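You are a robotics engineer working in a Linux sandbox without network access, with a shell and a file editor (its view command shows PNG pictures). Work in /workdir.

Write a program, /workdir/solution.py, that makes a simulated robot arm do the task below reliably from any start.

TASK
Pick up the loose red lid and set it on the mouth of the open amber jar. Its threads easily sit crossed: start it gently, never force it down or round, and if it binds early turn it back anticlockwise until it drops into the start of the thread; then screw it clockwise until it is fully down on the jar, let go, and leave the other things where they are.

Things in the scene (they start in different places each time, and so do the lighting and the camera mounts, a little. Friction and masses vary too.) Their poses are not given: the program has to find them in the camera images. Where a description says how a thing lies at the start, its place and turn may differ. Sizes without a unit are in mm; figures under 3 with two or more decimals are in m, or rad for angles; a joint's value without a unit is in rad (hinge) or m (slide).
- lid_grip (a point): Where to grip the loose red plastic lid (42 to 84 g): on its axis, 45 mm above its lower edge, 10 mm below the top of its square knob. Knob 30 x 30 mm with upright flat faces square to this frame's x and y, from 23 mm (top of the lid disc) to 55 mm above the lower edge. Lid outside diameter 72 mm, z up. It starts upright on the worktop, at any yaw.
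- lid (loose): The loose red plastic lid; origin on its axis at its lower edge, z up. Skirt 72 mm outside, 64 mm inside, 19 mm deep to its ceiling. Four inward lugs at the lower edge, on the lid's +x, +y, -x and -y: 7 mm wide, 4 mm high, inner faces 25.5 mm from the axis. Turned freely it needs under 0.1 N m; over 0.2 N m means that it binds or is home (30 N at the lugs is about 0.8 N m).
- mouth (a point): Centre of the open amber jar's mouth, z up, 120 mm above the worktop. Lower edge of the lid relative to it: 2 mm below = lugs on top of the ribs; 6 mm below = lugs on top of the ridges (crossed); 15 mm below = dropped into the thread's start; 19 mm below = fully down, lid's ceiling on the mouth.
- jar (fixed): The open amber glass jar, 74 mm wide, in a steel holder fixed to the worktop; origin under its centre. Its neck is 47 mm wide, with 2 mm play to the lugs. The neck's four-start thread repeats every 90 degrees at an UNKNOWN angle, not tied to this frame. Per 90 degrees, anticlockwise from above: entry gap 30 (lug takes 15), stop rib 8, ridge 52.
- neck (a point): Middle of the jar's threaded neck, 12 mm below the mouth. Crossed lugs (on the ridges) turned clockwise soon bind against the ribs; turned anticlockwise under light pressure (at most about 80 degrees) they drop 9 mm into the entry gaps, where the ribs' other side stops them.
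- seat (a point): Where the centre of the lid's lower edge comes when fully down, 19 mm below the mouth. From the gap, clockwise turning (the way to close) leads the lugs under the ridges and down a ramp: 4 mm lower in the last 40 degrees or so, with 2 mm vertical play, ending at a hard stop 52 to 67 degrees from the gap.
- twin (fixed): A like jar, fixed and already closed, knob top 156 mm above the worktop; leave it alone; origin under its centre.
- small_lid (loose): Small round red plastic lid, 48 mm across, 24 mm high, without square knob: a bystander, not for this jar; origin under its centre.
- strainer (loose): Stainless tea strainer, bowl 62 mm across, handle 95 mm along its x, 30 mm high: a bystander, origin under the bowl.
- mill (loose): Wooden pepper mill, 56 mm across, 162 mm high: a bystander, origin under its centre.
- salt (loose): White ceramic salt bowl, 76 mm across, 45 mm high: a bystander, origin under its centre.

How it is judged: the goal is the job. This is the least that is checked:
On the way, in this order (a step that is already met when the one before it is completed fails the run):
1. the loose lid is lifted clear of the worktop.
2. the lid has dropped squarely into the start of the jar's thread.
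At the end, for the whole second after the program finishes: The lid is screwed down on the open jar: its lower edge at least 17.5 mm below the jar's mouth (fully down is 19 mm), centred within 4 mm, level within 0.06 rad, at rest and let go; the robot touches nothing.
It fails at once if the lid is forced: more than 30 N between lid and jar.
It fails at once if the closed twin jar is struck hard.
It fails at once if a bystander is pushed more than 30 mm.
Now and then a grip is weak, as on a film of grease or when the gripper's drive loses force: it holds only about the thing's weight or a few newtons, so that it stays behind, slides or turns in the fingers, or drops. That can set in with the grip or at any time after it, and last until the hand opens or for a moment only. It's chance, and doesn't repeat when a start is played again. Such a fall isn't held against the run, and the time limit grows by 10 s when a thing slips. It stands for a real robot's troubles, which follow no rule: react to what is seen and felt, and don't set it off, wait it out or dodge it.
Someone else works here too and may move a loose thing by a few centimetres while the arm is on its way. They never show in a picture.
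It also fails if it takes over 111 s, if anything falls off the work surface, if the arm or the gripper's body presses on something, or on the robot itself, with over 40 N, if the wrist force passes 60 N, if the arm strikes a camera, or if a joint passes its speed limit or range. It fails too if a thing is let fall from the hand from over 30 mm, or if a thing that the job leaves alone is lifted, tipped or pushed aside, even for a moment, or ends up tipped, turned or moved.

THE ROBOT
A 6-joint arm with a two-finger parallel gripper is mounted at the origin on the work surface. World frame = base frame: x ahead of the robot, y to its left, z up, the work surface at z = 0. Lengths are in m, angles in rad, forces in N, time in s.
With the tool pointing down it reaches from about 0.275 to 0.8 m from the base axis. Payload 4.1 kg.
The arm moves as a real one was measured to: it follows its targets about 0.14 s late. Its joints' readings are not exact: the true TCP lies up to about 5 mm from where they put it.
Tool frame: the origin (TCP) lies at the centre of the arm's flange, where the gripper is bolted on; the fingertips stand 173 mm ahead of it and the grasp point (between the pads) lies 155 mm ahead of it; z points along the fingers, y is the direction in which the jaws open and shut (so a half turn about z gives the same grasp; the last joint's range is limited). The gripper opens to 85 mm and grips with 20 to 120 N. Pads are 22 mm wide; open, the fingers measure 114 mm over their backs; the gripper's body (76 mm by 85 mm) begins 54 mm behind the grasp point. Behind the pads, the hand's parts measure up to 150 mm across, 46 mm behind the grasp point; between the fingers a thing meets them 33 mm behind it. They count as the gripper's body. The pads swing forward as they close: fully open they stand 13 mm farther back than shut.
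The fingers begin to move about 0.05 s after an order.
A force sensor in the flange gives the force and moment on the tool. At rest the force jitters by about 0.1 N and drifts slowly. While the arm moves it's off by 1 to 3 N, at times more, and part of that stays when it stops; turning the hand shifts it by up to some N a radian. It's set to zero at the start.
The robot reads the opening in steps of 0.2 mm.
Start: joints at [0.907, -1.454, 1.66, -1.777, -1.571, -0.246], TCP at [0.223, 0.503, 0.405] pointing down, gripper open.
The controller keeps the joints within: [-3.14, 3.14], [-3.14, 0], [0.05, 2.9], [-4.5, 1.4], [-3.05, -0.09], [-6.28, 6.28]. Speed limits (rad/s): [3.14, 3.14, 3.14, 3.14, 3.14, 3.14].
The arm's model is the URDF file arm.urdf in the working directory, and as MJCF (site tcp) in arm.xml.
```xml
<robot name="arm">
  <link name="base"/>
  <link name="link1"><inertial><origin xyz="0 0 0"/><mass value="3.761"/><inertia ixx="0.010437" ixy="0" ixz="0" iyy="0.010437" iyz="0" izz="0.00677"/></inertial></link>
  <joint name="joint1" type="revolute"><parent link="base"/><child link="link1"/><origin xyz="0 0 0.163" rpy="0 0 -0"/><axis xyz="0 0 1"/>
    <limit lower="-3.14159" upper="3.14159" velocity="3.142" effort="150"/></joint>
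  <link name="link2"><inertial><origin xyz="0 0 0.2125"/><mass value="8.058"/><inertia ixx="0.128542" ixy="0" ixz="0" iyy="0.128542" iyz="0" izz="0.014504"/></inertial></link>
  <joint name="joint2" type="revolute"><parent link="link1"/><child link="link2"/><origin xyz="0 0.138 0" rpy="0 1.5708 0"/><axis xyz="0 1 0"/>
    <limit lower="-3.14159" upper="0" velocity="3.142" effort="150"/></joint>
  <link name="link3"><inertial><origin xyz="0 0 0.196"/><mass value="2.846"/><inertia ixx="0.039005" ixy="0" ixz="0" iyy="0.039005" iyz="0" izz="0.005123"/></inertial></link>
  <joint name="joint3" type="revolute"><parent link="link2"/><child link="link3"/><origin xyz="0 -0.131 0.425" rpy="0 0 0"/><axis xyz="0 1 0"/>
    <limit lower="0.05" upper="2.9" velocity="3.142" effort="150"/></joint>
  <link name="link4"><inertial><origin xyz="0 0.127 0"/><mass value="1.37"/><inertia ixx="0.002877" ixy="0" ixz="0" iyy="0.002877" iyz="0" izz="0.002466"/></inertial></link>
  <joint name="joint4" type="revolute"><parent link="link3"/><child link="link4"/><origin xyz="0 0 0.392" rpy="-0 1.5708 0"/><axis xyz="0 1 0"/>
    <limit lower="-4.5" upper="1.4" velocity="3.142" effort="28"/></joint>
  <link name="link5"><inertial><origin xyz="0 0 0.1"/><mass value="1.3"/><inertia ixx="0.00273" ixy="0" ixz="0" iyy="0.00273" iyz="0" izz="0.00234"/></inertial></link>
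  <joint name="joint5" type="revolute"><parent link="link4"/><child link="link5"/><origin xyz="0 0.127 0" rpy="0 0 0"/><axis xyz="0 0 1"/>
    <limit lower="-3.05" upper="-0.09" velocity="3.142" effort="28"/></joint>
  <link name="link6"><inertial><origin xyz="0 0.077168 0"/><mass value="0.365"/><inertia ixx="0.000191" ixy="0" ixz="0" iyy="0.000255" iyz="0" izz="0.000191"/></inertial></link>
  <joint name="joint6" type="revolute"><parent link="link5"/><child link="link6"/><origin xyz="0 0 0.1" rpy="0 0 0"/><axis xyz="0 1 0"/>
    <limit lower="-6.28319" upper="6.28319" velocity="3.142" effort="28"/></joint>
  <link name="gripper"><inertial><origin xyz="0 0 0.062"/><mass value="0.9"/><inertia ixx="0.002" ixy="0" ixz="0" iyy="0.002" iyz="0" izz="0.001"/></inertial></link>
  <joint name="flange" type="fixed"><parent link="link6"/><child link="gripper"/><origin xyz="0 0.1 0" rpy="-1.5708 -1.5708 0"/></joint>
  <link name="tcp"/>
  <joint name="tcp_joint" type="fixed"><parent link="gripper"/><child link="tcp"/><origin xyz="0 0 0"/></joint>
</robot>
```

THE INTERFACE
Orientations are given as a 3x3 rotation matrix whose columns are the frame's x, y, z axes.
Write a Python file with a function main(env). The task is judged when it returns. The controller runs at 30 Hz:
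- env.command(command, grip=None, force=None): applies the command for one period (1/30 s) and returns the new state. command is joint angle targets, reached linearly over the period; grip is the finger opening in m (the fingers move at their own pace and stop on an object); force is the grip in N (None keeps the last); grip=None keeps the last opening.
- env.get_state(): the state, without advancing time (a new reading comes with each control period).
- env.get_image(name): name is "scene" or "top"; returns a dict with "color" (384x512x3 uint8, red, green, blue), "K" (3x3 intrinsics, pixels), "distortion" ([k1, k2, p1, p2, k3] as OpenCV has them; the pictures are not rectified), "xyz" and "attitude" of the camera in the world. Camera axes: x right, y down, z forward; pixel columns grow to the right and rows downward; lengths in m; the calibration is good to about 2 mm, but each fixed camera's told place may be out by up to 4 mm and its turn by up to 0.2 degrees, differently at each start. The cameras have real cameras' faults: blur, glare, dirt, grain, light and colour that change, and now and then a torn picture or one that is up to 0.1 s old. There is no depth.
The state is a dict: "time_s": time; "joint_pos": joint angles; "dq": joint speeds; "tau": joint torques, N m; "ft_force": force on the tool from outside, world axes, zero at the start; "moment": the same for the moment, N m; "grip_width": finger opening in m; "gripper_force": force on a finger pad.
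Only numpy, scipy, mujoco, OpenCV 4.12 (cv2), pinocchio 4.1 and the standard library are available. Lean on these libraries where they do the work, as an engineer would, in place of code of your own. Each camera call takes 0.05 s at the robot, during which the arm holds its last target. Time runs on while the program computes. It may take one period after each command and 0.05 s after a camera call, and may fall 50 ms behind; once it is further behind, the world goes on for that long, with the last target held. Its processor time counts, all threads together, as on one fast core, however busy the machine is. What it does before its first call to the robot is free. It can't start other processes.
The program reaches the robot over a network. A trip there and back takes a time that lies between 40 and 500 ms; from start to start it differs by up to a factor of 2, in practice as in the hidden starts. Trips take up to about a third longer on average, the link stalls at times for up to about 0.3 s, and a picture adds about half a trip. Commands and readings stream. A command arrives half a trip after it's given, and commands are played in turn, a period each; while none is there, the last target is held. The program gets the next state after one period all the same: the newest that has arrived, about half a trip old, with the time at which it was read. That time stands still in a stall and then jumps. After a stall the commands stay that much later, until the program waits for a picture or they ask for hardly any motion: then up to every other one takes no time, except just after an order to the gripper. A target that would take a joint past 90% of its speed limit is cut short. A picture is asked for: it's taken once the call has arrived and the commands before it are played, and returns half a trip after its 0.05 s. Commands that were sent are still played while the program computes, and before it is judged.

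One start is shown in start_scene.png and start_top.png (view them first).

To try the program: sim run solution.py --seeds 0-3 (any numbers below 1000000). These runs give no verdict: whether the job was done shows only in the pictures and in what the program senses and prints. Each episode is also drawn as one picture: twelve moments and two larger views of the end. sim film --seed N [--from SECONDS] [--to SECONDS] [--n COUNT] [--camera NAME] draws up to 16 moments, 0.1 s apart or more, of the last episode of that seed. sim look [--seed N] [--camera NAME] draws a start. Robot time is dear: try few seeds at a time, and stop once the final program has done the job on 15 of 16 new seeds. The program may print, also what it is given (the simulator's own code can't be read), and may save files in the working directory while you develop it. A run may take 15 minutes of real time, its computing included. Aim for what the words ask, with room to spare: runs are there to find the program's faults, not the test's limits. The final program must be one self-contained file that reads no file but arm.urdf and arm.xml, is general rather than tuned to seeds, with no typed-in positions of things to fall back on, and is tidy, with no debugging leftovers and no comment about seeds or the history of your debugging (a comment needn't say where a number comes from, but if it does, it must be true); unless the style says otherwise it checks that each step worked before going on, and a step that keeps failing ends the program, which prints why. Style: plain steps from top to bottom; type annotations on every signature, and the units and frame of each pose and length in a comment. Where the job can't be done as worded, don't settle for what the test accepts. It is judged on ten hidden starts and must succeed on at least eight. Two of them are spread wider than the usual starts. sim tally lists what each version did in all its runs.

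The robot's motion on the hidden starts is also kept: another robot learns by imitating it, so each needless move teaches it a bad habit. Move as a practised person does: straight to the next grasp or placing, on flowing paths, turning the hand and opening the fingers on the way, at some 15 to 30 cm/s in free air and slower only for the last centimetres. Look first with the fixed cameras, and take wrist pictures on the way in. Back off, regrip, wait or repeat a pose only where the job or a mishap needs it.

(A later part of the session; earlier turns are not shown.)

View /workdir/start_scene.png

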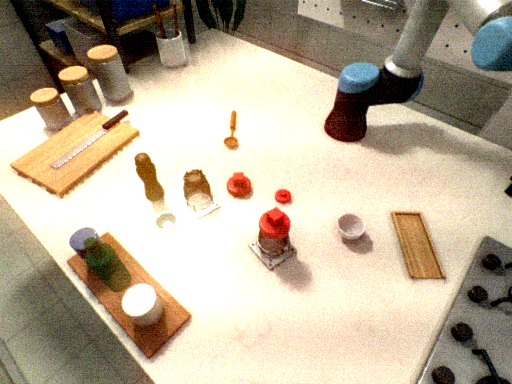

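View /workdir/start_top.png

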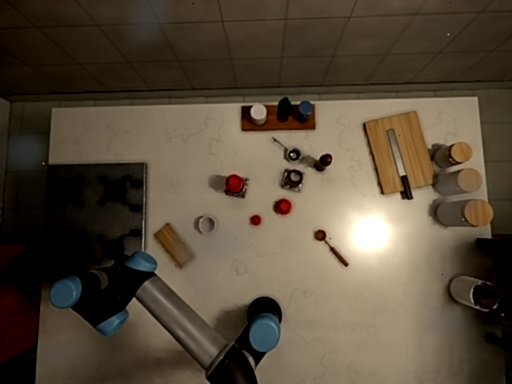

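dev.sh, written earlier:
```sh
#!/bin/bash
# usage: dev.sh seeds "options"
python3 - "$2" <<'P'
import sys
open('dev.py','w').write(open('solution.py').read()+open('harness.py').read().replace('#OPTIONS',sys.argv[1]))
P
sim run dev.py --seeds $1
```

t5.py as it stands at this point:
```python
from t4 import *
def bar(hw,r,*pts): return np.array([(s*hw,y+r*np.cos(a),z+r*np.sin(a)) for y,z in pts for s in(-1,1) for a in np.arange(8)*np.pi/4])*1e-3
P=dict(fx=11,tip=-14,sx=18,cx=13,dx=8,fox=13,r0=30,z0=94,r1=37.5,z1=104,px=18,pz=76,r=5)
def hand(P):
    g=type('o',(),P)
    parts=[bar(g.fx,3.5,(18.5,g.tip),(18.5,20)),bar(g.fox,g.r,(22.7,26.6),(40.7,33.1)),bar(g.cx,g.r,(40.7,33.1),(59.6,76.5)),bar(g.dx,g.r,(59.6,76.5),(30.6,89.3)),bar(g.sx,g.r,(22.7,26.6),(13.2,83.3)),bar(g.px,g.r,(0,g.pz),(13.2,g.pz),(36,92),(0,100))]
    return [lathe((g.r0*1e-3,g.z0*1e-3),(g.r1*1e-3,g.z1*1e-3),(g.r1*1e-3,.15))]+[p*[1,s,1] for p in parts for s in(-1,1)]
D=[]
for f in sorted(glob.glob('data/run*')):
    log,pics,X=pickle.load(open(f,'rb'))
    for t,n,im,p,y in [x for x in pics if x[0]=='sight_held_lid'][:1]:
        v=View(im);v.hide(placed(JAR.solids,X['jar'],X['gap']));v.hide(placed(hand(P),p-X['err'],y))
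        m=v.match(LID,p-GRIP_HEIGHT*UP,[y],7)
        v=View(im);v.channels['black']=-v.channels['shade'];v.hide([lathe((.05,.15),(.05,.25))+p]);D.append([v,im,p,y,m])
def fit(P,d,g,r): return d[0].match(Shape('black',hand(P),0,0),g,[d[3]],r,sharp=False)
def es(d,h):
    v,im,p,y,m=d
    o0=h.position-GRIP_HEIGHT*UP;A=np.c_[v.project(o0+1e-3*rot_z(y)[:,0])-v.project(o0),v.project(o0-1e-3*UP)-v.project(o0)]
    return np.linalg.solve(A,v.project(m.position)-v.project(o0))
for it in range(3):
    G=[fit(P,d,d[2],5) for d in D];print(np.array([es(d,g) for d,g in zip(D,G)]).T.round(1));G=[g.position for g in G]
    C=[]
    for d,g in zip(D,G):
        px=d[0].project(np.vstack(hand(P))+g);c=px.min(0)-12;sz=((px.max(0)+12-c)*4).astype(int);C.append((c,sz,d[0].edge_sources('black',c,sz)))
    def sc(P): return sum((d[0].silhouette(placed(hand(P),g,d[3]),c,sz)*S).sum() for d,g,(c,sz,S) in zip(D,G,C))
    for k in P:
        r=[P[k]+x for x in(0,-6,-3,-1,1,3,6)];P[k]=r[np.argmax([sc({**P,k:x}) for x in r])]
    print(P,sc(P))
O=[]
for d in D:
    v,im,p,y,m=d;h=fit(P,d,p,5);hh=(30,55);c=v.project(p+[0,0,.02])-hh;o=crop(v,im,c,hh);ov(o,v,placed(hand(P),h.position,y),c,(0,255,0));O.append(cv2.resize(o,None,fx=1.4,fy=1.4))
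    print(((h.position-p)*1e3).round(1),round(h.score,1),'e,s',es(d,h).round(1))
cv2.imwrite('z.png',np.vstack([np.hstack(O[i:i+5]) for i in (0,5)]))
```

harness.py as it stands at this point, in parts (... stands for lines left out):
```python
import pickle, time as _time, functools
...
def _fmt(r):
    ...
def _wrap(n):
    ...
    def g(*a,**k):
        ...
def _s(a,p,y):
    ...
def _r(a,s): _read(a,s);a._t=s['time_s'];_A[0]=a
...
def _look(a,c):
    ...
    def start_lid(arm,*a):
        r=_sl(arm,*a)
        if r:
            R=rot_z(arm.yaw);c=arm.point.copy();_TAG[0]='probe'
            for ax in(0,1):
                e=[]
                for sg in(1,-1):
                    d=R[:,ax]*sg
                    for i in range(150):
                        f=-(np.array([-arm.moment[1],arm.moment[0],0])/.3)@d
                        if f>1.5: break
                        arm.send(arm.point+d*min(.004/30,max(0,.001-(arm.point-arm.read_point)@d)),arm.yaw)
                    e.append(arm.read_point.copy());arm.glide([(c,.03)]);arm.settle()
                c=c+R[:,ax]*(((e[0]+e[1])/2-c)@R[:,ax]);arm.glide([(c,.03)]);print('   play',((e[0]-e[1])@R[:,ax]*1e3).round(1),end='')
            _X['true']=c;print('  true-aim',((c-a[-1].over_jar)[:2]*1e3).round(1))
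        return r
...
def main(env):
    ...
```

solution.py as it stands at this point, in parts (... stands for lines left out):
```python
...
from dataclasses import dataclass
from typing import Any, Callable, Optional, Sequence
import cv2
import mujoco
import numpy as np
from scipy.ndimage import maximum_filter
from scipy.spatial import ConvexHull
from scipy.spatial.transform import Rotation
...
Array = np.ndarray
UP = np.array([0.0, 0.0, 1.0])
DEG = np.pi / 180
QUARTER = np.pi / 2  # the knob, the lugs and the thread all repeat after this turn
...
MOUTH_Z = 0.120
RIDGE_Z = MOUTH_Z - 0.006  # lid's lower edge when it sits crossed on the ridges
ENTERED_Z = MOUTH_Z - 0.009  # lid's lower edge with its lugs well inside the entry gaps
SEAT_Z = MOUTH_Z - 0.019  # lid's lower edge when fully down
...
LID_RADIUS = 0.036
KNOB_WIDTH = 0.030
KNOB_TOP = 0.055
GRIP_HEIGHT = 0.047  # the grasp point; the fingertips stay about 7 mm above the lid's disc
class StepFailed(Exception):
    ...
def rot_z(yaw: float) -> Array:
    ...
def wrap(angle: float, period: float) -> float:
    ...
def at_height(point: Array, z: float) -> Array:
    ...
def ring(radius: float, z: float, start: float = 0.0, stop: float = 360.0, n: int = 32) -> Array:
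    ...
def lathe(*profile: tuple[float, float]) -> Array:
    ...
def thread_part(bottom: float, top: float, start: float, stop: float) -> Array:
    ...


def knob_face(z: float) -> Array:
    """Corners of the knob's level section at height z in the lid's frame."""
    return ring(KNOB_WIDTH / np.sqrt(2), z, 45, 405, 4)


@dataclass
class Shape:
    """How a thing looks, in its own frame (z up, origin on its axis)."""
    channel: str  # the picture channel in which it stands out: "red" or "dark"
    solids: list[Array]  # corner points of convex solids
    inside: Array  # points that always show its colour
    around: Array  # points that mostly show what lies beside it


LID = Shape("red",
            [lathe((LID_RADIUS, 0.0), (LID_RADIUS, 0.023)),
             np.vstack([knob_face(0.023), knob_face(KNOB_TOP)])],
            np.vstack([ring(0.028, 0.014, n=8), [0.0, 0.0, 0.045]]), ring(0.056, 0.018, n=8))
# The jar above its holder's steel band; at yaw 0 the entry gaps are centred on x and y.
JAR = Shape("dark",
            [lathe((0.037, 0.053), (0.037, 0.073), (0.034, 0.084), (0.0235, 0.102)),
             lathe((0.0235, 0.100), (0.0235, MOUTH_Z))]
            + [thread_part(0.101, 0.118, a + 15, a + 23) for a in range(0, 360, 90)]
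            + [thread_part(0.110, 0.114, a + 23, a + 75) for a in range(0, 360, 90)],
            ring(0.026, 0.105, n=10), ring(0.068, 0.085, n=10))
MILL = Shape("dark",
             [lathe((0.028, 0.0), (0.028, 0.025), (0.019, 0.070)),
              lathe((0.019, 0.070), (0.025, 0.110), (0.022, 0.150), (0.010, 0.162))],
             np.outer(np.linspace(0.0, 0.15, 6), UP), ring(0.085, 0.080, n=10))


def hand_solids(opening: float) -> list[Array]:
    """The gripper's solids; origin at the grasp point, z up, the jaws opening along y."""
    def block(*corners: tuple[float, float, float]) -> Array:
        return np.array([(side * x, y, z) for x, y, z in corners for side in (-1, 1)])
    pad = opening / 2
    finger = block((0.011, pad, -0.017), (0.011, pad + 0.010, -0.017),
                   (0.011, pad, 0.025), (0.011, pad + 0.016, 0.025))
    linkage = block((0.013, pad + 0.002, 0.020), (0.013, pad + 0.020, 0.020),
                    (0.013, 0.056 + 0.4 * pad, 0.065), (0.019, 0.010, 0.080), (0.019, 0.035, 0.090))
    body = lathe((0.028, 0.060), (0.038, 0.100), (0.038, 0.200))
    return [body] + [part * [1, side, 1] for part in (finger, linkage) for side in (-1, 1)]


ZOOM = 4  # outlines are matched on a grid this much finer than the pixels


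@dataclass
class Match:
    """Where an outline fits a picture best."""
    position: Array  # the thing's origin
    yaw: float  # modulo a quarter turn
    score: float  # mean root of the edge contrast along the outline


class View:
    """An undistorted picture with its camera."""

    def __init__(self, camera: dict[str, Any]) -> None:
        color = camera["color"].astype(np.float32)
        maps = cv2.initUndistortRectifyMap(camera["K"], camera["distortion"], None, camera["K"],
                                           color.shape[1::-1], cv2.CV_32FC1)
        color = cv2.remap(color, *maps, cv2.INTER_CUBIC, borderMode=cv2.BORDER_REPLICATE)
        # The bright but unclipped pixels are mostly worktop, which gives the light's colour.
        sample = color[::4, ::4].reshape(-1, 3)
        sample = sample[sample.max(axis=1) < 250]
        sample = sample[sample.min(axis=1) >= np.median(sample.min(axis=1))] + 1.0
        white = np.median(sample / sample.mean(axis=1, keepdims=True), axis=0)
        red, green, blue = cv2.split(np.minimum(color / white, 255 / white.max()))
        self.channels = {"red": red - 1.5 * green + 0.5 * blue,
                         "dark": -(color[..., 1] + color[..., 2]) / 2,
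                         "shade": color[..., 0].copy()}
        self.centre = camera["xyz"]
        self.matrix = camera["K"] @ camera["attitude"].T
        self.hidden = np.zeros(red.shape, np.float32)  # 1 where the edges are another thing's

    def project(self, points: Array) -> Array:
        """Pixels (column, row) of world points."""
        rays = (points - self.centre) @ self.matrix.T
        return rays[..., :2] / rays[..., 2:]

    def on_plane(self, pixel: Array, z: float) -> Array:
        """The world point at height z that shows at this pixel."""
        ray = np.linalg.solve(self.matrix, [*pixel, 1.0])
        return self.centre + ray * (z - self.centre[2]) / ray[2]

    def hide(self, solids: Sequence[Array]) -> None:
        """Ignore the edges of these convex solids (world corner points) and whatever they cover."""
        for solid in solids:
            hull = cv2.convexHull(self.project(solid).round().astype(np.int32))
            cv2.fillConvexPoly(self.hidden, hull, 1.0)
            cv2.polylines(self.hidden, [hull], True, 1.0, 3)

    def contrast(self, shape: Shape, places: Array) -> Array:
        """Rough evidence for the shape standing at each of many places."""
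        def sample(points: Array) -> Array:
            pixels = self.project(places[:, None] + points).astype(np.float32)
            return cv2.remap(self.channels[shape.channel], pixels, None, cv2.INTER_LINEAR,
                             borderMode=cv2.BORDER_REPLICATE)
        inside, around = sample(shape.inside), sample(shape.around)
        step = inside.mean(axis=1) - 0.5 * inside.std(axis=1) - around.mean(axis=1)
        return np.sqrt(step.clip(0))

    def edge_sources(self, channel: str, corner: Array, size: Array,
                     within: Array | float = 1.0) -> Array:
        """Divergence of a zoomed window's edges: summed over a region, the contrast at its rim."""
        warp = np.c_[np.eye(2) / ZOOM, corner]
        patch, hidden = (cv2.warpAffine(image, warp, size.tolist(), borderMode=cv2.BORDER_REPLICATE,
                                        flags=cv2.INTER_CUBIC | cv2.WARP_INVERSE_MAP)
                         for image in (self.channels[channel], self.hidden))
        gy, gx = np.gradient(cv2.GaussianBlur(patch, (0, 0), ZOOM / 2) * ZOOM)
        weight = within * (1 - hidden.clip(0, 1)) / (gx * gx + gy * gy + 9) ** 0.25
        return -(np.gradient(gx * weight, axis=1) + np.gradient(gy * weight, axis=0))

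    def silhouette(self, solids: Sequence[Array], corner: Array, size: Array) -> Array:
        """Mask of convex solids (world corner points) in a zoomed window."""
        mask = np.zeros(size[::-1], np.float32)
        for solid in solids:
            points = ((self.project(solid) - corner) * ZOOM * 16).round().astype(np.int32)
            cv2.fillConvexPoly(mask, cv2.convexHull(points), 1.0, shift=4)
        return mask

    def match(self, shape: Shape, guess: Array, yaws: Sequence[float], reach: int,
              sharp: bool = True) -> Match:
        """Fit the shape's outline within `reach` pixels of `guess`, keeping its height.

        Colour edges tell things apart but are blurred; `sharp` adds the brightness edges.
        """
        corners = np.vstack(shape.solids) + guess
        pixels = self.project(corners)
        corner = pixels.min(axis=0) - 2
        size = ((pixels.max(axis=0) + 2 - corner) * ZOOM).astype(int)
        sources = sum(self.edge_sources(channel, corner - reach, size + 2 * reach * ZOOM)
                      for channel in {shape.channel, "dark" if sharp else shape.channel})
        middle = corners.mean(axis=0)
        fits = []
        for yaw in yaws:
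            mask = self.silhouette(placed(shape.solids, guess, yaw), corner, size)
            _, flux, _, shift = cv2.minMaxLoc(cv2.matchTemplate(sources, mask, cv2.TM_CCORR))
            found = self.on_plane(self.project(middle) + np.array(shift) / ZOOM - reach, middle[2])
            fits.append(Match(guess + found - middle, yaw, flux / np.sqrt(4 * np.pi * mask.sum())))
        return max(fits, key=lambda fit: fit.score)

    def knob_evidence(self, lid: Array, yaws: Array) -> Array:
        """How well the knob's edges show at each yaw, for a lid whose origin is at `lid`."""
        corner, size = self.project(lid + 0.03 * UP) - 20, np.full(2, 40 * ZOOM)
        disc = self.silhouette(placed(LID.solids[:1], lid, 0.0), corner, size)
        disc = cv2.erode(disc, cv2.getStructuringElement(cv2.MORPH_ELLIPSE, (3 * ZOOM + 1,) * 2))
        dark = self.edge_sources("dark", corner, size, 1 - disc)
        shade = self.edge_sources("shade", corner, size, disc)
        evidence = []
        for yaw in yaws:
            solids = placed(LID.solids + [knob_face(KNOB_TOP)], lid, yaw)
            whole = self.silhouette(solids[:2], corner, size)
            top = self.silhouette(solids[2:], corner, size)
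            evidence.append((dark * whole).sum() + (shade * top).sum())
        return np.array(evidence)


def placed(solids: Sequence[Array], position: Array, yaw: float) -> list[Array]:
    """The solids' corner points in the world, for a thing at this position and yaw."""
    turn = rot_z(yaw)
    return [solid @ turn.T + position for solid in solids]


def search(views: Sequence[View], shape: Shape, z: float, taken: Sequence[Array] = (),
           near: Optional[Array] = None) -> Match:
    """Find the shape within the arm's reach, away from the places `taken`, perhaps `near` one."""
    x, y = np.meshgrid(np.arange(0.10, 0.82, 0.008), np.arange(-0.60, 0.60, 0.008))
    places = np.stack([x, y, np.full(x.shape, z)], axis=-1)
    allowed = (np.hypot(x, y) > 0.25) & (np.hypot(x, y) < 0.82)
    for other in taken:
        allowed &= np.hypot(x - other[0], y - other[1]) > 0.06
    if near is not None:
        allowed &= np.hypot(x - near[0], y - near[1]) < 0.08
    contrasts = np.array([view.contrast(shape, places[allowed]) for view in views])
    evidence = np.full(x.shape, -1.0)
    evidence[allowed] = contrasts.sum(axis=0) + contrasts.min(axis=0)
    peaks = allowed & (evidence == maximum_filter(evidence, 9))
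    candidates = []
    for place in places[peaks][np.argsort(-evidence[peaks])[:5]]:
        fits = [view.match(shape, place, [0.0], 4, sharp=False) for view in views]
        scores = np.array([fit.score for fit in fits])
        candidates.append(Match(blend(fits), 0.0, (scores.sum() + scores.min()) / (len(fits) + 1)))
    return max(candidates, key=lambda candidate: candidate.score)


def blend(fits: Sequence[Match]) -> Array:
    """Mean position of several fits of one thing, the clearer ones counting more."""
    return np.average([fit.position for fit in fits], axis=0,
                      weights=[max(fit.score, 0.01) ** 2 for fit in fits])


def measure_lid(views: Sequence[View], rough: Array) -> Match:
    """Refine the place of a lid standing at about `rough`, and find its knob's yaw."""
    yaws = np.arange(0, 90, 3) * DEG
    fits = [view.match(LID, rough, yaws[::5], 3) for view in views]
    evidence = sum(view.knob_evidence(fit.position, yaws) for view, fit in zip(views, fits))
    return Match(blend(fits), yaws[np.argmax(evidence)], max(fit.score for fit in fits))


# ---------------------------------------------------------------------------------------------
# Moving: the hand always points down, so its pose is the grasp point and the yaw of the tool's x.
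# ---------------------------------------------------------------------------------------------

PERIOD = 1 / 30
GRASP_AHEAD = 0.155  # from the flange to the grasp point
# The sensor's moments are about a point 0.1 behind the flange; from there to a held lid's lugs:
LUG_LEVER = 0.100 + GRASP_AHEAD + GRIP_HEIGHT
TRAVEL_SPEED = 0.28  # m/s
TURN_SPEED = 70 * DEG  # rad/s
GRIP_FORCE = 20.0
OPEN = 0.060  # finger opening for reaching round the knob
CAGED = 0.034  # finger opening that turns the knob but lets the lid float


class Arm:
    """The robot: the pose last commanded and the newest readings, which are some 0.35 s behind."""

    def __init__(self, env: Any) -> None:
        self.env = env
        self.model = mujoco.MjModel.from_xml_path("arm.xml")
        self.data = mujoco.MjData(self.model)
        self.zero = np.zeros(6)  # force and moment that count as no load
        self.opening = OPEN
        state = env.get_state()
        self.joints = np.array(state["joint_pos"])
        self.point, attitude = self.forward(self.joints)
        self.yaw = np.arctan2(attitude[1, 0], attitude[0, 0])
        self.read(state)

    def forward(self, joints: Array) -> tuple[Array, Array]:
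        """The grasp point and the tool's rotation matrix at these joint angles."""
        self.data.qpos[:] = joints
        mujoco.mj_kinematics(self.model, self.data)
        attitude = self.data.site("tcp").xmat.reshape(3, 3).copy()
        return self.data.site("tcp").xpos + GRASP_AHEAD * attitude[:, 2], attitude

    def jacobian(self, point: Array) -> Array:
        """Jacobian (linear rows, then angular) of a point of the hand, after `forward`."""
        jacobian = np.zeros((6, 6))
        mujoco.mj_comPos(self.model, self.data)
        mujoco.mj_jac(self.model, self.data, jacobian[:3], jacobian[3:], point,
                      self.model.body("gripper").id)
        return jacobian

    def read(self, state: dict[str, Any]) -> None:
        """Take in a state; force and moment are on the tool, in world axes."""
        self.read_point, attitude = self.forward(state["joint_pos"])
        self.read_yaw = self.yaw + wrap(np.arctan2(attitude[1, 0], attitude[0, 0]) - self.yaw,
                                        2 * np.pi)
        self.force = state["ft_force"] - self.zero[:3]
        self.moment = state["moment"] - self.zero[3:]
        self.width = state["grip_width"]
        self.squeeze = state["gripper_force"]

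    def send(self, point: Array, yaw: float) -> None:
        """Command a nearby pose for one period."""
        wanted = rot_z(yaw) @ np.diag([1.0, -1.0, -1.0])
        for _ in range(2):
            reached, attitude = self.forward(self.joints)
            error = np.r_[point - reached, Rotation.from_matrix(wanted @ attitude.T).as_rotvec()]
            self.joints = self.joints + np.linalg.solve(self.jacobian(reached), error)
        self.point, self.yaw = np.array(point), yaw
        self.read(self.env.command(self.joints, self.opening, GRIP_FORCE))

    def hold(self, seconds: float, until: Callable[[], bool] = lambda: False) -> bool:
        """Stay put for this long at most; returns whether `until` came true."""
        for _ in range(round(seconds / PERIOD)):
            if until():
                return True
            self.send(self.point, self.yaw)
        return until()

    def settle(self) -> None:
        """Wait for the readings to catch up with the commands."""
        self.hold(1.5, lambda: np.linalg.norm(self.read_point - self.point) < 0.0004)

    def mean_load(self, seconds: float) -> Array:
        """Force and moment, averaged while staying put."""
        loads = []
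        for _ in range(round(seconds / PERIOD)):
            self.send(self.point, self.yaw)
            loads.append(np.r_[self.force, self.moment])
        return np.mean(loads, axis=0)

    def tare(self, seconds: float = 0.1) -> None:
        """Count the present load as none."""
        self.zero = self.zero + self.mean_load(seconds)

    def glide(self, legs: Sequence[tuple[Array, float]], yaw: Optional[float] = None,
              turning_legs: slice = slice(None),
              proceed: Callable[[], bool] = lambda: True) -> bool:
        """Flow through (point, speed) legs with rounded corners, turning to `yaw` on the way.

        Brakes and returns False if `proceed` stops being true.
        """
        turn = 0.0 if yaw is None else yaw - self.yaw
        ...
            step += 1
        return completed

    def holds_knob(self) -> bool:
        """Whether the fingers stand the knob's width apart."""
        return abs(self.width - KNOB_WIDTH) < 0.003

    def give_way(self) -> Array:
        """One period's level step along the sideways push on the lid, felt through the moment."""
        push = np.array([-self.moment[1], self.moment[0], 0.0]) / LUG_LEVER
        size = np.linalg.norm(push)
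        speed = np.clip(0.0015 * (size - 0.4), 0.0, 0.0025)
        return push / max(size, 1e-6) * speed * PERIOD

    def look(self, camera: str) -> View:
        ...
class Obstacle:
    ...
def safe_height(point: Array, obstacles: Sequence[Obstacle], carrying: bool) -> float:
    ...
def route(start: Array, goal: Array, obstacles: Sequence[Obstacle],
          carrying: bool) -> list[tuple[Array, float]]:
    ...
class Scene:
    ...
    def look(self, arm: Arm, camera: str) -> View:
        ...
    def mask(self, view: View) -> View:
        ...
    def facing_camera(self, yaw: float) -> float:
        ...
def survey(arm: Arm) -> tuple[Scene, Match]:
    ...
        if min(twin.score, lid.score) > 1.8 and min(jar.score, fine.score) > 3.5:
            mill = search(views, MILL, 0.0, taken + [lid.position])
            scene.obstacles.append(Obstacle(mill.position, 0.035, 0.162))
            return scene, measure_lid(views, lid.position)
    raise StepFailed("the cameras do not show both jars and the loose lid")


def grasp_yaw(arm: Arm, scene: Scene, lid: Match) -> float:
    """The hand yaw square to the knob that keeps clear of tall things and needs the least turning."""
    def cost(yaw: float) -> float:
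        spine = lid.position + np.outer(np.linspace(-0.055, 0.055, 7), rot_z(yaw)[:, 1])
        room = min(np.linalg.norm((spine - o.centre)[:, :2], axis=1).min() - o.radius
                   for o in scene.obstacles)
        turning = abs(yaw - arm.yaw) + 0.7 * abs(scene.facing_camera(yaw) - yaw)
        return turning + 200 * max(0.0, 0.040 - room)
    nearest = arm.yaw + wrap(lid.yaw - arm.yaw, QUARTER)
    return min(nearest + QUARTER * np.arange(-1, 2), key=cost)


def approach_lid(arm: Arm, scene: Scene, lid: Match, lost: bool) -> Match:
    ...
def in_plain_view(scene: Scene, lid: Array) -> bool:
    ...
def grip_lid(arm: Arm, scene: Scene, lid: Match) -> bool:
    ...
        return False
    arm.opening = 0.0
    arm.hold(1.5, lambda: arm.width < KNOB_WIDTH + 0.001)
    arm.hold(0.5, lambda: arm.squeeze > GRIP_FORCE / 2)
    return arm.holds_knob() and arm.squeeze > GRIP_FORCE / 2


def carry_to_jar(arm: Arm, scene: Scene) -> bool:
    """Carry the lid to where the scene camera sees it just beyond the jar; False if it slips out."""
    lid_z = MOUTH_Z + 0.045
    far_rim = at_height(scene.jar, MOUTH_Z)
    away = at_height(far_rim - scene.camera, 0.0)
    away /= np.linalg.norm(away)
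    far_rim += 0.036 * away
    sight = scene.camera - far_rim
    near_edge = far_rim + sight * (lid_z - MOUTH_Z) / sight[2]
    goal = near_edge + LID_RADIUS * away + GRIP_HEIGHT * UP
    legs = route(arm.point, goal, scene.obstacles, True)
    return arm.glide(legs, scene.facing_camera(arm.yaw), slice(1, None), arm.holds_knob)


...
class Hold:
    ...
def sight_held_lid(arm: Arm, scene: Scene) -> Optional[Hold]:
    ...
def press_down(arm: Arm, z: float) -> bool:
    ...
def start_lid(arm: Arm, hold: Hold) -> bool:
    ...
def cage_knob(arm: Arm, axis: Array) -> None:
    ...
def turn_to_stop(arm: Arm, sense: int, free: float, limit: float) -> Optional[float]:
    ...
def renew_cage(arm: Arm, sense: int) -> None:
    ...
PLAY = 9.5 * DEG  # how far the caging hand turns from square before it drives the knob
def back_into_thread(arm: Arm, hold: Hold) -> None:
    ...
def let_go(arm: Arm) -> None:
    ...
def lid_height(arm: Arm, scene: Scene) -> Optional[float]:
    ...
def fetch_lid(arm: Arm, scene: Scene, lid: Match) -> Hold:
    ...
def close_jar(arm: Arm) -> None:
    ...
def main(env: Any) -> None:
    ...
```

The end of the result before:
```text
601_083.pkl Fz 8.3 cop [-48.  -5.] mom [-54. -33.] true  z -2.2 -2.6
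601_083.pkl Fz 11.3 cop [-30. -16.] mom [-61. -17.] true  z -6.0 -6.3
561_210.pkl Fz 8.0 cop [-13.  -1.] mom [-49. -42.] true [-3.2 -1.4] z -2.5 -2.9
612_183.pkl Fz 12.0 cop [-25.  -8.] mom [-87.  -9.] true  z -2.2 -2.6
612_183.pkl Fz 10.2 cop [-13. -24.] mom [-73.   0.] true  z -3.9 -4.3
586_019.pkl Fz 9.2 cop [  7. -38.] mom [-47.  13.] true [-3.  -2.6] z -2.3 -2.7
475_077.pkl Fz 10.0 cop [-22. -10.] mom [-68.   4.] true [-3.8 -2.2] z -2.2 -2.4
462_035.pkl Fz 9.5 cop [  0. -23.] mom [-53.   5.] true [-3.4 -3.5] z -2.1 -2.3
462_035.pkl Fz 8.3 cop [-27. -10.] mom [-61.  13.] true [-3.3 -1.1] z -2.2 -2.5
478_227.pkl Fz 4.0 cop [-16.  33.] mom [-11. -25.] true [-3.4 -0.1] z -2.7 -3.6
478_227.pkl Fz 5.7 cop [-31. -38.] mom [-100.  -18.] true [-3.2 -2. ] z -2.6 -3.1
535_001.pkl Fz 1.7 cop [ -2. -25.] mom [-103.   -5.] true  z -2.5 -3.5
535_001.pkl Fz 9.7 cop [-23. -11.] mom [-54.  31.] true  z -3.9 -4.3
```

```bash
cd /workdir; cat > t8.py <<'E'
exec(open('t5.py').read().split('for it in range(3)')[0])
P=dict(fx=11,tip=-14,sx=17,cx=12,dx=7,r0=30,z0=94,r1=37,z1=104,r=5,ey=60,ez=76,cy=40,cz=33)
def hand(P):
    g=type('o',(),P)
    parts=[bar(g.fx,4,(19,g.tip),(19,20)),bar(g.cx,g.r,(23,27),(g.cy,g.cz),(g.ey,g.ez)),bar(g.dx,g.r,(g.ey,g.ez),(31,89)),bar(g.sx,g.r,(23,27),(0,75),(0,95),(20,95))]
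    return [lathe((g.r0*1e-3,g.z0*1e-3),(g.r1*1e-3,g.z1*1e-3),(g.r1*1e-3,.15))]+[p*[1,s,1] for p in parts for s in(-1,1)]
for it in range(3):
    E=[es(d,fit(P,d,d[2],5)) for d in D];print(np.array(E).T.round(1))
    G=[d[4].position+GRIP_HEIGHT*UP-e[0]*1e-3*rot_z(d[3])[:,0] for d,e in zip(D,E)]
    C=[]
    for d,g in zip(D,G):
        px=d[0].project(np.vstack(hand(P))+g);c=px.min(0)-12;sz=((px.max(0)+12-c)*4).astype(int);C.append((c,sz,d[0].edge_sources('black',c,sz)))
    def sc(P): return sum((d[0].silhouette(placed(hand(P),g,d[3]),c,sz)*S).sum() for d,g,(c,sz,S) in zip(D,G,C))
    for k in P:
        r=[P[k]+x for x in(0,-4,-2,-1,1,2,4)];P[k]=r[np.argmax([sc({**P,k:x}) for x in r])]
    print(P,sc(P))
E=[es(d,fit(P,d,d[2],5)) for d in D];print(np.array(E).T.round(1))
E
python3 t8.py
```

```text
[[ 0.   4.4  3.2  0.5  1.2 -1.6  2.9  4.2 -0.1 -0.6]
 [-5.7  6.9 -2.2  8.2 -2.9  4.1 -1.4 -2.3  2.7  1.8]]
{'fx': 12, 'tip': -16, 'sx': 16, 'cx': 13, 'dx': 3, 'r0': 26, 'z0': 92, 'r1': 35, 'z1': 105, 'r': 6, 'ey': 60, 'ez': 74, 'cy': 41, 'cz': 33} 33045.645
[[ 0.7  4.6  4.3  0.7  2.3 -1.8  4.7  5.2  0.3 -0.6]
 [-2.4  2.1  0.3  2.7 -0.2  1.4  0.9  0.5  1.8  1.8]]
{'fx': 12, 'tip': -17, 'sx': 16, 'cx': 12, 'dx': 2, 'r0': 22, 'z0': 91, 'r1': 35, 'z1': 106, 'r': 6, 'ey': 60, 'ez': 73, 'cy': 42, 'cz': 33} 34463.23
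[[ 0.7  4.5  3.8  0.8  2.4 -1.8  4.4  5.3  0.1 -0.6]
 [-1.5  1.2  1.8  0.9  0.6  1.4  2.3  1.3  0.9  0.9]]
{'fx': 12, 'tip': -17, 'sx': 16, 'cx': 12, 'dx': 2, 'r0': 20, 'z0': 91, 'r1': 36, 'z1': 107, 'r': 6, 'ey': 60, 'ez': 73, 'cy': 41, 'cz': 32} 34983.3
[[ 0.7  4.6  3.8  0.8  1.6 -1.6  4.4  5.3 -0.2 -0.6]
 [-1.5  2.1  1.8  1.8  0.4  2.2  2.3  1.3  1.8  1.8]]
```

```bash
cd /workdir; python3 - <<'E'
s=open('solution.py').read()
def rep(a,b):
    global s
    assert s.count(a)==1,(a,s.count(a)); s=s.replace(a,b)
def between(a,b,new):
    global s
    i=s.index(a);j=s.index(b,i) if b else len(s); s=s[:i]+new+s[j:]
between('def hand_solids','ZOOM = 4','''def hand_solids(opening: float) -> list[Array]:
    """The gripper's solids; origin at the grasp point, z up, the jaws opening along y."""
    def link(half_width: float, radius: float, *joints: tuple[float, float]) -> Array:
        rim = ring(radius, 0.0, n=8)
        return np.array([(x, y + dy, z + dz) for y, z in joints for dy, dz, _ in rim
                         for x in (-half_width, half_width)])
    out = (opening - KNOB_WIDTH) / 2
    knuckle, elbow = (0.023 + out, 0.027), (0.060 + out / 4, 0.073)
    finger = [link(0.012, 0.004, (0.019 + out, -0.017), (0.019 + out, 0.020)),
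              link(0.012, 0.006, knuckle, (0.041 + out, 0.032), elbow),
              link(0.002, 0.006, elbow, (0.031, 0.089)),
              link(0.016, 0.006, knuckle, (0.0, 0.075), (0.0, 0.095), (0.020, 0.095))]
    body = lathe((0.020, 0.091), (0.036, 0.107), (0.036, 0.150))
    return [body] + [part * [1, side, 1] for part in finger for side in (-1, 1)]


HAND = Shape("black", hand_solids(KNOB_WIDTH))
WRIST = lathe((0.050, 0.150), (0.050, 0.250))  # in the hand's frame

''')
rep('''    channel: str  # the picture channel in which it stands out: "red" or "dark"
    solids: list[Array]  # corner points of convex solids
    inside: Array  # points that always show its colour
    around: Array  # points that mostly show what lies beside it
''','''    channel: str  # the picture channel in which it stands out
    solids: list[Array]  # corner points of convex solids
    inside: Optional[Array] = None  # for searching: points that always show its colour
    around: Optional[Array] = None  # for searching: points that mostly show what lies beside it
''')
rep('''"shade": color[..., 0].copy()}''','''"black": -color[..., 0]}  # dark even next to the red lid''')
rep('''        shade = self.edge_sources("shade", corner, size, disc)''','''        lit = -self.edge_sources("black", corner, size, disc)  # the knob's top catches the light''')
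rep("(shade * top)","(lit * top)")
rep('''        self.yaw = np.arctan2(attitude[1, 0], attitude[0, 0])
''','''        self.yaw = self.read_yaw = np.arctan2(attitude[1, 0], attitude[0, 0])
''')
between('''        self.read_yaw = self.yaw + wrap''','''        self.width =''','''        turned = wrap(np.arctan2(attitude[1, 0], attitude[0, 0]) - self.read_yaw, 2 * np.pi)
        self.read_yaw += turned
        load = np.r_[state["ft_force"], state["moment"]]
        drift = SENSOR_DRIFT * abs(turned)
        self.zero = self.zero + np.clip(load - self.zero, -drift, drift)
        self.force, self.moment = np.split(load - self.zero, 2)
''')
rep('''TRAVEL_SPEED = 0.28''','''# Turning the hand shifts the sensor's zero. Changes of force (N/rad) and moment (N m/rad) up to
# these rates are put down to that; a contact builds up tens of times faster.
SENSOR_DRIFT = np.array([20.0, 20.0, 10.0, 0.7, 0.7, 0.45])
TRAVEL_SPEED = 0.28''')
rep('''lets the lid float
''','''lets the lid float
PLAY = 9.5 * DEG  # how far the caging hand turns from square before it drives the knob
''')
between('    def jacobian','    def read','')
rep('''            self.joints = self.joints + np.linalg.solve(self.jacobian(reached), error)
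''','''            mujoco.mj_comPos(self.model, self.data)
            mujoco.mj_jac(self.model, self.data, jacobian[:3], jacobian[3:], reached,
                          self.model.body("gripper").id)
            self.joints = self.joints + np.linalg.solve(jacobian, error)
''')
rep('''-1.0, -1.0])
''','''-1.0, -1.0])
        jacobian = np.zeros((6, 6))
''')
between('    def give_way','    def look','''    def grips_firmly(self) -> bool:
        """Whether the fingers are on the knob with most of the force asked for."""
        return self.holds_knob() and self.squeeze > GRIP_FORCE / 2

    def give_way(self, tolerated: float) -> Array:
        """One period's level step along a sideways push on the lid of over `tolerated` N."""
        push = np.array([-self.moment[1], self.moment[0], 0.0]) / LUG_LEVER  # steadier than force
        size = np.linalg.norm(push)
        speed = np.clip(0.0015 * (size - tolerated), 0.0, 0.0025)
        return push / max(size, 1e-6) * speed * PERIOD

''')
between('def grasp_yaw','def carry_to_jar','''def grasp_yaw(arm: Arm, scene: Scene, lid: Match, margin: float) -> float:
    """The hand yaw square to the knob that keeps `margin` from tall things and turns the least."""
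    def cost(yaw: float) -> float:
        # Seen from above, the open hand lies within 0.02 of this line.
        spine = lid.position + np.outer(np.linspace(-0.055, 0.055, 7), rot_z(yaw)[:, 1])
        room = min(np.linalg.norm((spine - o.centre)[:, :2], axis=1).min() - o.radius - 0.02
                   for o in scene.obstacles)
        turning = abs(yaw - arm.yaw) + 0.7 * abs(scene.facing_camera(yaw) - yaw)
        return turning + 300 * max(0.0, margin - room)
    nearest = arm.yaw + wrap(lid.yaw - arm.yaw, QUARTER)
    return min(nearest + QUARTER * np.arange(-1, 2), key=cost)


def in_plain_view(scene: Scene, lid: Array) -> bool:
    """Whether no tall thing stands between the scene camera and the middle of a lid at `lid`."""
    sight = np.linspace(lid + 0.02 * UP, scene.camera, 100)
    return not any(((np.linalg.norm((sight - o.centre)[:, :2], axis=1) < o.radius + 0.010)
                    & (sight[:, 2] < o.top)).any() for o in scene.obstacles)


def approach_lid(arm: Arm, scene: Scene, lid: Match, lost: bool) -> Match:
    """Bring the open hand above the lid and see it afresh, as it may have moved meanwhile."""
    arm.opening = OPEN
    taken = [scene.twin.position, scene.jar]
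    yaw = arm.yaw if lost else grasp_yaw(arm, scene, lid, 0.020)
    if not lost and in_plain_view(scene, lid.position):
        arm.glide(route(arm.point, at_height(lid.position, HOVER_Z), scene.obstacles, False), yaw)
        view = scene.look(arm, "scene")
        view.hide(placed(hand_solids(OPEN), arm.point, arm.yaw))
        rough = search([view], LID, 0.0, taken, near=lid.position)
        seen = measure_lid([view], rough.position)
        seen.position = seen.position + scene.camera_error
        if rough.score > 1.8 and seen.score > 0.55 * lid.score:
            unmoved = (np.linalg.norm(seen.position - lid.position) < 0.003
                       and abs(wrap(seen.yaw - lid.yaw, QUARTER)) < 15 * DEG)
            return lid if unmoved else seen
    # A little clockwise of the lid, the arm leaves it in view of the top camera as well.
    for attempt in range(3):
        aside = rot_z(-0.17 - 0.15 * (attempt + lost)) @ lid.position
        aside[2] = max(HOVER_Z, safe_height(aside, scene.obstacles, False), lost * arm.point[2])
        arm.glide(route(arm.point, aside, scene.obstacles, False), yaw)
        views = [scene.look(arm, "scene"), scene.look(arm, "top")]
        rough = search(views, LID, 0.0, taken)
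        seen = measure_lid(views, rough.position)
        if rough.score > 1.2 and seen.score > 0.55 * lid.score:
            return seen
    raise StepFailed("the lid is not to be seen standing upright on the worktop")


def grip_lid(arm: Arm, scene: Scene, lid: Match) -> bool:
    """Go down round the knob and close on it; returns whether it is held firmly."""
    above = at_height(lid.position, 0.100)
    yaw = grasp_yaw(arm, scene, lid, 0.006)
    if abs(yaw - arm.yaw) > QUARTER / 2:  # a large turn is made over the top of the tall things
        above[2] = safe_height(above, scene.obstacles, False)
    close_by = np.linalg.norm((above - arm.point)[:2]) < 0.05
    legs = [(above, 0.2)] if close_by else route(arm.point, above, scene.obstacles, False)
    legs += [(at_height(above, GRIP_HEIGHT + 0.012), 0.16), (at_height(above, GRIP_HEIGHT), 0.07)]
    resting = arm.force[2]
    if not arm.glide(legs, yaw, slice(0, -2), lambda: arm.force[2] - resting < 12):
        return False
    arm.opening = 0.0
    arm.hold(1.5, lambda: arm.width < KNOB_WIDTH + 0.001)
    return arm.hold(0.5, arm.grips_firmly)


''')
rep('''@dataclass
class Scene:''','''HOVER_Z = 0.135  # grasp point for the last look at the lid; the fingers do not yet hide it
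# Outlines look slightly shrunken, and the held lid is fixed mainly by its near edge, the jar by its
# far one. So the lid seems this many pixels higher in the picture, relative to the jar, than it is.
OUTLINE_BIAS = 1.3


@dataclass
class Scene:''')
between('@dataclass\nclass Hold',None,'''@dataclass
class Hold:
    """How the lid sits in the fingers, and where the hand has to take it."""
    offset: Array  # level step from the hand's axis to the lid's
    slid: float  # how far the lid hangs below where it was gripped
    jar: Array  # the jar's origin in the arm's own reckoning


def sight_held_lid(arm: Arm, scene: Scene) -> Optional[Hold]:
    """See the hand and its lid beside the jar, so that the camera's and the arm's errors cancel."""
    arm.hold(0.2)  # the arm trails its commands
    for _ in range(3):
        view = scene.look(arm, "scene")
        view.hide([WRIST + arm.point])
        hand = view.match(HAND, arm.point, [arm.yaw], 6, sharp=False)
        view.hide(placed(HAND.solids, hand.position, arm.yaw))
        gripped = hand.position - GRIP_HEIGHT * UP
        lid = view.match(LID, gripped, [arm.yaw], 8)
        if hand.score < 2 or lid.score < 4:
            continue
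        # Between flat pads the lid can only be displaced along them: sideways or down.
        along = rot_z(arm.yaw)[:, 0]
        pixel = view.project(lid.position)
        per_mm = view.project(gripped + 0.001 * np.array([along, -UP])) - view.project(gripped)
        aside, slid = 0.001 * np.linalg.solve(per_mm.T, pixel - view.project(gripped))
        slid = slid - 0.0015 if slid > 0.005 else 0.0  # less than that cannot be told from none
        lower = view.project(lid.position - 0.001 * UP) - pixel
        pixel = pixel + OUTLINE_BIAS * lower / np.linalg.norm(lower)
        to_go = scene.jar - view.on_plane(pixel, gripped[2] - slid)
        return Hold(aside * along, slid, at_height(arm.point + aside * along + to_go, 0.0))
    return None


def fetch_lid(arm: Arm, scene: Scene, lid: Match, lost: bool) -> Hold:
    """Pick the lid up and bring it beside the jar's mouth, starting over if it gets away."""
    for _ in range(5):
        lid = approach_lid(arm, scene, lid, lost)
        lost = False
        if not grip_lid(arm, scene, lid):
            print("The fingers did not close firmly on the knob; trying again.")
            arm.opening = OPEN
            arm.hold(0.2)
            continue
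        hold = sight_held_lid(arm, scene) if carry_to_jar(arm, scene) else None
        if hold is not None and arm.holds_knob():
            return hold
        print("The lid slipped out of the fingers; picking it up again.")
        lost = np.linalg.norm((arm.point - lid.position)[:2]) > 0.09
        if lost:
            lid = Match(at_height(arm.point, 0.0), lid.yaw, lid.score)
    raise StepFailed("the lid could not be picked up and carried")


def press_down(arm: Arm, z: float) -> bool:
    """Lower the grasp point to height z, giving way sideways; False if something is in the way.

    The arm is stiff and the readings late, so the command never leads the reading by more than the
    distance that makes about 15 N.
    """
    lead = 0.004 * (arm.point[0] ** 2 + arm.point[1] ** 2)  # the arm is softer farther out
    resistance = 0.0
    for _ in range(round(30 / PERIOD)):
        resistance += 0.3 * (arm.force[2] - resistance)
        to_go = arm.read_point[2] - z
        if resistance > (2.0 if to_go > 0.004 else 4.5):  # near the end the lugs may rub the neck
            return False
        if to_go < 0.0007:
            return True
        lowest = min(arm.point[2], max(arm.read_point[2] - lead, z, arm.point[2] - 0.005 * PERIOD))
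        arm.send(at_height(arm.point + arm.give_way(0.3), lowest), arm.yaw)
    raise StepFailed("the arm does not follow its commands")


def start_lid(arm: Arm, hold: Hold) -> bool:
    """Set the lid on the jar; returns whether its lugs are known to be in the entry gaps."""
    lid_to_hand = (GRIP_HEIGHT + hold.slid) * UP - hold.offset
    clear = hold.jar + (MOUTH_Z + 0.0015 + 0.3 * hold.slid) * UP + lid_to_hand
    arm.glide([(clear + 0.020 * UP, 0.16), (clear + 0.006 * UP, 0.08), (clear, 0.03)])
    arm.settle()
    arm.tare()
    for shift in (0.0025, 0.0025, 0.002, 0.002, 0.0):
        if press_down(arm, ENTERED_Z + lid_to_hand[2]):
            return arm.grips_firmly() and hold.slid == 0.0
        arm.hold(0.3)
        load = arm.mean_load(0.25)
        depth = MOUTH_Z - (arm.read_point[2] - lid_to_hand[2])
        arm.glide([(at_height(arm.point, arm.read_point[2] + 0.001), 0.02)])
        arm.settle()
        load -= arm.mean_load(0.2)
        arm.tare()
        # A lid that is off centre touches on the side toward which it has to go. Under a small
        # load the sideways force is too noisy to be taken out of the moment in full.
        lever = LUG_LEVER * min(load[2] / 8, 1.0)
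        touch = np.array([-load[4] - lever * load[0], load[3] - lever * load[1], 0.0])
        touch = touch / max(load[2], 1.0) - hold.offset
        if depth > 0.005 or np.linalg.norm(touch) < 0.010 or shift == 0.0:
            break
        print("The lid touched the neck off centre; moving it over.")
        arm.glide([(arm.point + shift * touch / np.linalg.norm(touch), 0.02)])
    return False


def cage_knob(arm: Arm, offset: Array) -> None:
    """Ease the grip, so that the lid rests on the jar by its own weight, and centre the hand on it."""
    arm.opening = CAGED
    arm.hold(0.1)
    arm.glide([(arm.point + offset, 0.05)])


def renew_cage(arm: Arm, sense: int) -> None:
    """Open the fingers, turn back to where they are square to the knob again, and close them in."""
    print("The fingers are giving way; taking a new hold.")
    arm.opening = OPEN
    arm.glide([(arm.point, 0.1)], arm.read_yaw - sense * 1.5 * PLAY)
    arm.settle()
    arm.opening = CAGED
    arm.hold(1.5, lambda: arm.width < CAGED + 0.001)


def turn_to_stop(arm: Arm, sense: int, free: float, limit: float) -> Optional[float]:
    """Turn the caged lid (+1 anticlockwise, -1 clockwise) until it binds with 0.2 N m.

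    The first `free` rad go briskly. After that the command leads the reading only by the angle that
    makes about 0.35 N m. Returns the angle turned, or None if nothing stopped it within `limit`.
    """
    stiffness = 0.23 / DEG  # N m/rad, of the knob against the pads
    start, rate, felt = arm.yaw, 0.0, 0
    for _ in range(round(45 / PERIOD)):
        torque = max(-sense * arm.moment[2], 0.0)
        commanded, reached = sense * (arm.yaw - start), sense * (arm.read_yaw - start)
        felt = felt + 1 if torque > 0.2 else 0
        if felt >= 2:
            arm.send(arm.point, arm.read_yaw - sense * 0.5 * DEG)
            return reached
        if reached > limit:
            return None
        if arm.width > CAGED + 0.0015:
            renew_cage(arm, sense)
            free = min(free, reached - PLAY)
            continue
        allowed = reached + (0.37 - torque) / stiffness
        if torque < 0.12:
            allowed = max(allowed, free, commanded)
        rate = min(rate + 4.0 * PERIOD, TURN_SPEED, 5 * DEG + 5 * max(free - commanded, 0.0))
        arm.send(arm.point + arm.give_way(1.0),
                 start + sense * min(commanded + rate * PERIOD, allowed))
    raise StepFailed("the arm does not follow its commands")


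def back_into_thread(arm: Arm, free: float) -> bool:
    """Turn the lid anticlockwise under its own weight until it drops in and the ribs stop it."""
    if turn_to_stop(arm, +1, free, 110 * DEG) is None:
        return False
    arm.glide([(arm.point, 0.1)], arm.yaw - PLAY)
    arm.settle()
    arm.tare()
    return press_down(arm, ENTERED_Z + GRIP_HEIGHT)


def screw_home(arm: Arm, entered: bool) -> bool:
    """Screw the caged lid down to the hard stop, turning it back whenever it is not in the thread."""
    free_back = PLAY - 2 * DEG
    for _ in range(3):
        if not entered and not back_into_thread(arm, free_back):
            return False
        least = PLAY + (49 if entered else 63) * DEG  # the stop is 52 to 67 degrees from the gap
        turned = turn_to_stop(arm, -1, least, 100 * DEG)
        if turned is None or turned > least - 3 * DEG:
            return turned is not None
        print("The lid binds early; turning it back.")
        entered, free_back = False, turned
    return False


def let_go(arm: Arm) -> None:
    """Open the fingers and rise clear of the lid."""
    arm.opening = OPEN
    arm.hold(0.1)
    arm.glide([(at_height(arm.point, MOUTH_Z + 0.135), 0.22)])


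def lid_on_jar(arm: Arm, scene: Scene) -> Optional[Match]:
    """The lid on the jar as the scene camera sees it, taken to be on the jar's axis; or None."""
    for _ in range(2):
        view = arm.look("scene")
        view.hide(placed(hand_solids(OPEN), arm.point, arm.yaw))
        yaws = np.arange(0, 90, 3) * DEG
        lid = view.match(LID, at_height(scene.jar, SEAT_Z), yaws[::5], 8, sharp=False)
        if lid.score > 1.8:
            sight = scene.camera - lid.position
            share = (scene.jar - lid.position)[:2] @ sight[:2] / (sight[:2] @ sight[:2])
            yaw = yaws[np.argmax(view.knob_evidence(lid.position, yaws))]
            return Match(lid.position + share * sight, yaw, lid.score)
    return None


def looks_down(scene: Scene, lid: Match) -> bool:
    """Whether the lid is seen at the seat, allowing for its play on the neck, which mimics height."""
    sight = scene.camera - lid.position
    steepness = sight[2] / np.linalg.norm(sight[:2])
    return lid.position[2] - SEAT_Z < 0.003 + 0.0035 * steepness


def return_to_knob(arm: Arm, lid: Match) -> None:
    """From straight above, go back down round the knob of a lid that is on the jar, and cage it."""
    arm.glide([(at_height(arm.point, MOUTH_Z + KNOB_TOP + 0.040), 0.2),
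               (at_height(arm.point, MOUTH_Z + GRIP_HEIGHT), 0.1)],
              arm.yaw + wrap(lid.yaw - arm.yaw, QUARTER), slice(0, 1))
    arm.settle()
    arm.tare()
    press_down(arm, RIDGE_Z + GRIP_HEIGHT)
    arm.opening = CAGED
    arm.hold(1.5, lambda: arm.width < CAGED + 0.001)


def close_jar(arm: Arm) -> None:
    """Look, fetch the lid, start it, screw it home, let go and check; redo what did not work."""
    scene, lid = survey(arm)
    on_jar, lost = None, False
    for _ in range(3):
        if on_jar is None:
            hold = fetch_lid(arm, scene, lid, lost)
            entered = start_lid(arm, hold)
            in_hand = arm.holds_knob()
            cage_knob(arm, hold.offset)
        else:
            return_to_knob(arm, on_jar)
            entered, in_hand = False, True
        home = in_hand and screw_home(arm, entered)
        let_go(arm)
        on_jar = lid_on_jar(arm, scene)
        if home and on_jar is not None and looks_down(scene, on_jar):
            print("The lid is screwed down.")
            return
        print("The lid is not down on the jar; going back to it.")
        lid, lost = Match(scene.jar, lid.yaw, lid.score), True
    raise StepFailed("the lid would not go down on the jar")


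def main(env: Any) -> None:
    """Entry point."""
    try:
        close_jar(Arm(env))
    except StepFailed as failure:
        print(f"Stopped: {failure}.")
''')
open('solution.py','w').write(s)
h=open('harness.py').read()
h=h.replace("_X['true']=c;print('  true-aim',((c-a[-1].over_jar)[:2]*1e3).round(1))","""_X['true']=c;print('  true-aim',((c+a[-1].offset-a[-1].jar)[:2]*1e3).round(1))
            arm.settle();arm.tare();press_down(arm,c[2]-.012);arm.hold(.6);print('   floor force',arm.force[2].round(1));arm.glide([(c,.03)]);arm.settle()""")
open('harness.py','w').write(h)
E
./dev.sh 12-15 PROBE=True
```

```text
seed 12: ran (30.68 s, 0.13 s of it while the program computed)
  peaks (forces smoothed over 0.04 s; joint_speed as a share of its limit): {'wrist_N': 13.37, 'joint_speed': 0.39}
  printed:
      0.0 survey: jar[619.8  -5.    0. ] gap19.5 twinM([606.  260.6 101. ] 60 s4.0) mill[ 0.68 -0.29 -0.  ] err[-2.   0.6  0. ] M([ 540.8 -146.9    0. ] 45 s11.9)
      3.7 approach_lid: M([ 540.8 -146.9    0. ] 45 s11.9)
      5.6 grip_lid: True
      7.2 carry_to_jar: True
      7.5 sight_held_lid: Hold(offset=([-0.0006,  0.0017,  0.    ]), slid=0.0, jar=([ 0.6178, -0.0045,  0.    ]))
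     11.6 press_down: True |Fz 0.4 Fl 0.2 Mz 0.05 z-8.4
       play 4.8   play 4.5  true-aim [0.5 0.5]
     21.9 press_down: False |Fz 4.5 Fl 0.6 Mz 0.03 z-14.7
       floor force 13.7
     23.4 start_lid: True |Fz 14.0 Fl 5.4 Mz 0.05 z-9.4
     28.0 turn_to_stop: (1.1832238734717369) |Fz 1.8 Fl 1.0 Mz 0.26 z-8.9
      0.0 lid_on_jar: M([620.2  -5.4 102.1] 48 s4.8)
    The lid is screwed down.
seed 13: ran (29.98 s, 0.07 s of it while the program computed)
  peaks (forces smoothed over 0.04 s; joint_speed as a share of its limit): {'wrist_N': 12.17, 'joint_speed': 0.39}; upsets: ['lid was moved 32 mm at 2.9 s']
  printed:
      0.0 survey: jar[531.1 -61.9   0. ] gap39.0 twinM([611.7 158.3 101. ] 45 s4.2) mill[ 0.64 -0.29 -0.  ] err[1.5 0.9 0. ] M([ 506.8 -175.1   -0. ] 63 s9.9)
      3.6 approach_lid: M([ 488.1 -204.1   -0. ] 57 s12.2)
      5.4 grip_lid: True
      7.2 carry_to_jar: True
      7.4 sight_held_lid: Hold(offset=([-0.0039,  0.0048,  0.    ]), slid=0.0, jar=([ 0.5352, -0.0603,  0.    ]))
     11.7 press_down: True |Fz 0.7 Fl 0.1 Mz 0.02 z-8.3
       play 4.7   play 4.5  true-aim [-0.4  0.6]
     21.1 press_down: False |Fz 4.2 Fl 0.5 Mz 0.02 z-14.8
       floor force 12.7
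     22.6 start_lid: True |Fz 13.0 Fl 5.4 Mz 0.04 z-9.3
     27.4 turn_to_stop: (1.2107589827178087) |Fz 1.0 Fl 1.2 Mz 0.26 z-8.9
      0.0 lid_on_jar: M([530.5 -61.3 102.8] 72 s6.2)
    The lid is screwed down.
seed 14: ran (28.22 s, 0.13 s of it while the program computed)
  peaks (forces smoothed over 0.04 s; joint_speed as a share of its limit): {'wrist_N': 14.34, 'joint_speed': 0.39}
  printed:
      0.0 survey: jar[522.7 -66.5  -0. ] gap55.5 twinM([538.8 130.2 101. ] 15 s4.5) mill[ 0.68 -0.25 -0.  ] err[-0.8 -1.3  0. ] M([ 433.6 -187.2   -0. ] 78 s9.8)
      3.6 approach_lid: M([ 433.6 -187.2   -0. ] 78 s9.8)
      5.4 grip_lid: True
      7.1 carry_to_jar: True
      7.3 sight_held_lid: Hold(offset=([ 0.0018, -0.0012, -0.    ]), slid=0.0, jar=([ 0.5217, -0.0706,  0.    ]))
     11.6 press_down: True |Fz 2.1 Fl 1.4 Mz 0.04 z-8.4
       play 1.3   play 1.3  true-aim [0.1 0.8]
     18.6 press_down: False |Fz 5.0 Fl 1.0 Mz 0.02 z-14.8
       floor force 14.1
     20.0 start_lid: True |Fz 14.6 Fl 4.4 Mz 0.13 z-9.4
     25.6 turn_to_stop: (1.3068221361415153) |Fz 1.5 Fl 1.7 Mz 0.25 z-8.7
      0.0 lid_on_jar: M([522.6 -66.4 103.1] 78 s6.2)
    The lid is screwed down.
seed 15: ran (29.57 s, 0.18 s of it while the program computed)
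  peaks (forces smoothed over 0.04 s; joint_speed as a share of its limit): {'wrist_N': 14.29, 'joint_speed': 0.39}
  printed:
      0.0 survey: jar[563.5 237.9  -0. ] gap21.0 twinM([550.9 -26.6 101. ] 75 s3.9) mill[ 0.68 -0.27 -0.  ] err[-1.2 -1.5  0. ] M([ 460.4 -229.6    0. ] 69 s12.2)
      3.8 approach_lid: M([ 460.4 -229.6    0. ] 69 s12.2)
      5.5 grip_lid: True
      8.0 carry_to_jar: True
      8.2 sight_held_lid: Hold(offset=([ 0.0002, -0.0004, -0.    ]), slid=0.0, jar=([0.5617, 0.2399, 0.    ]))
     12.1 press_down: True |Fz 0.9 Fl 0.1 Mz 0.02 z-8.4
       play 4.6   play 4.3  true-aim [ 0.7 -0. ]
     21.0 press_down: False |Fz 5.5 Fl 0.6 Mz 0.03 z-14.8
       floor force 15.2
     22.5 start_lid: True |Fz 15.2 Fl 6.4 Mz 0.03 z-9.3
     27.0 turn_to_stop: (1.2160517945822145) |Fz 1.0 Fl 0.3 Mz 0.26 z-9.0
      0.0 lid_on_jar: M([563.4 238.3 102.4] 51 s4.7)
    The lid is screwed down.
seed 12 drawn, picture: /workdir/pics/film_30_12.png
seed 13 drawn, picture: /workdir/pics/film_30_13.png
seed 14 drawn, picture: /workdir/pics/film_30_14.png
seed 15 drawn, picture: /workdir/pics/film_30_15.png
4 run
```

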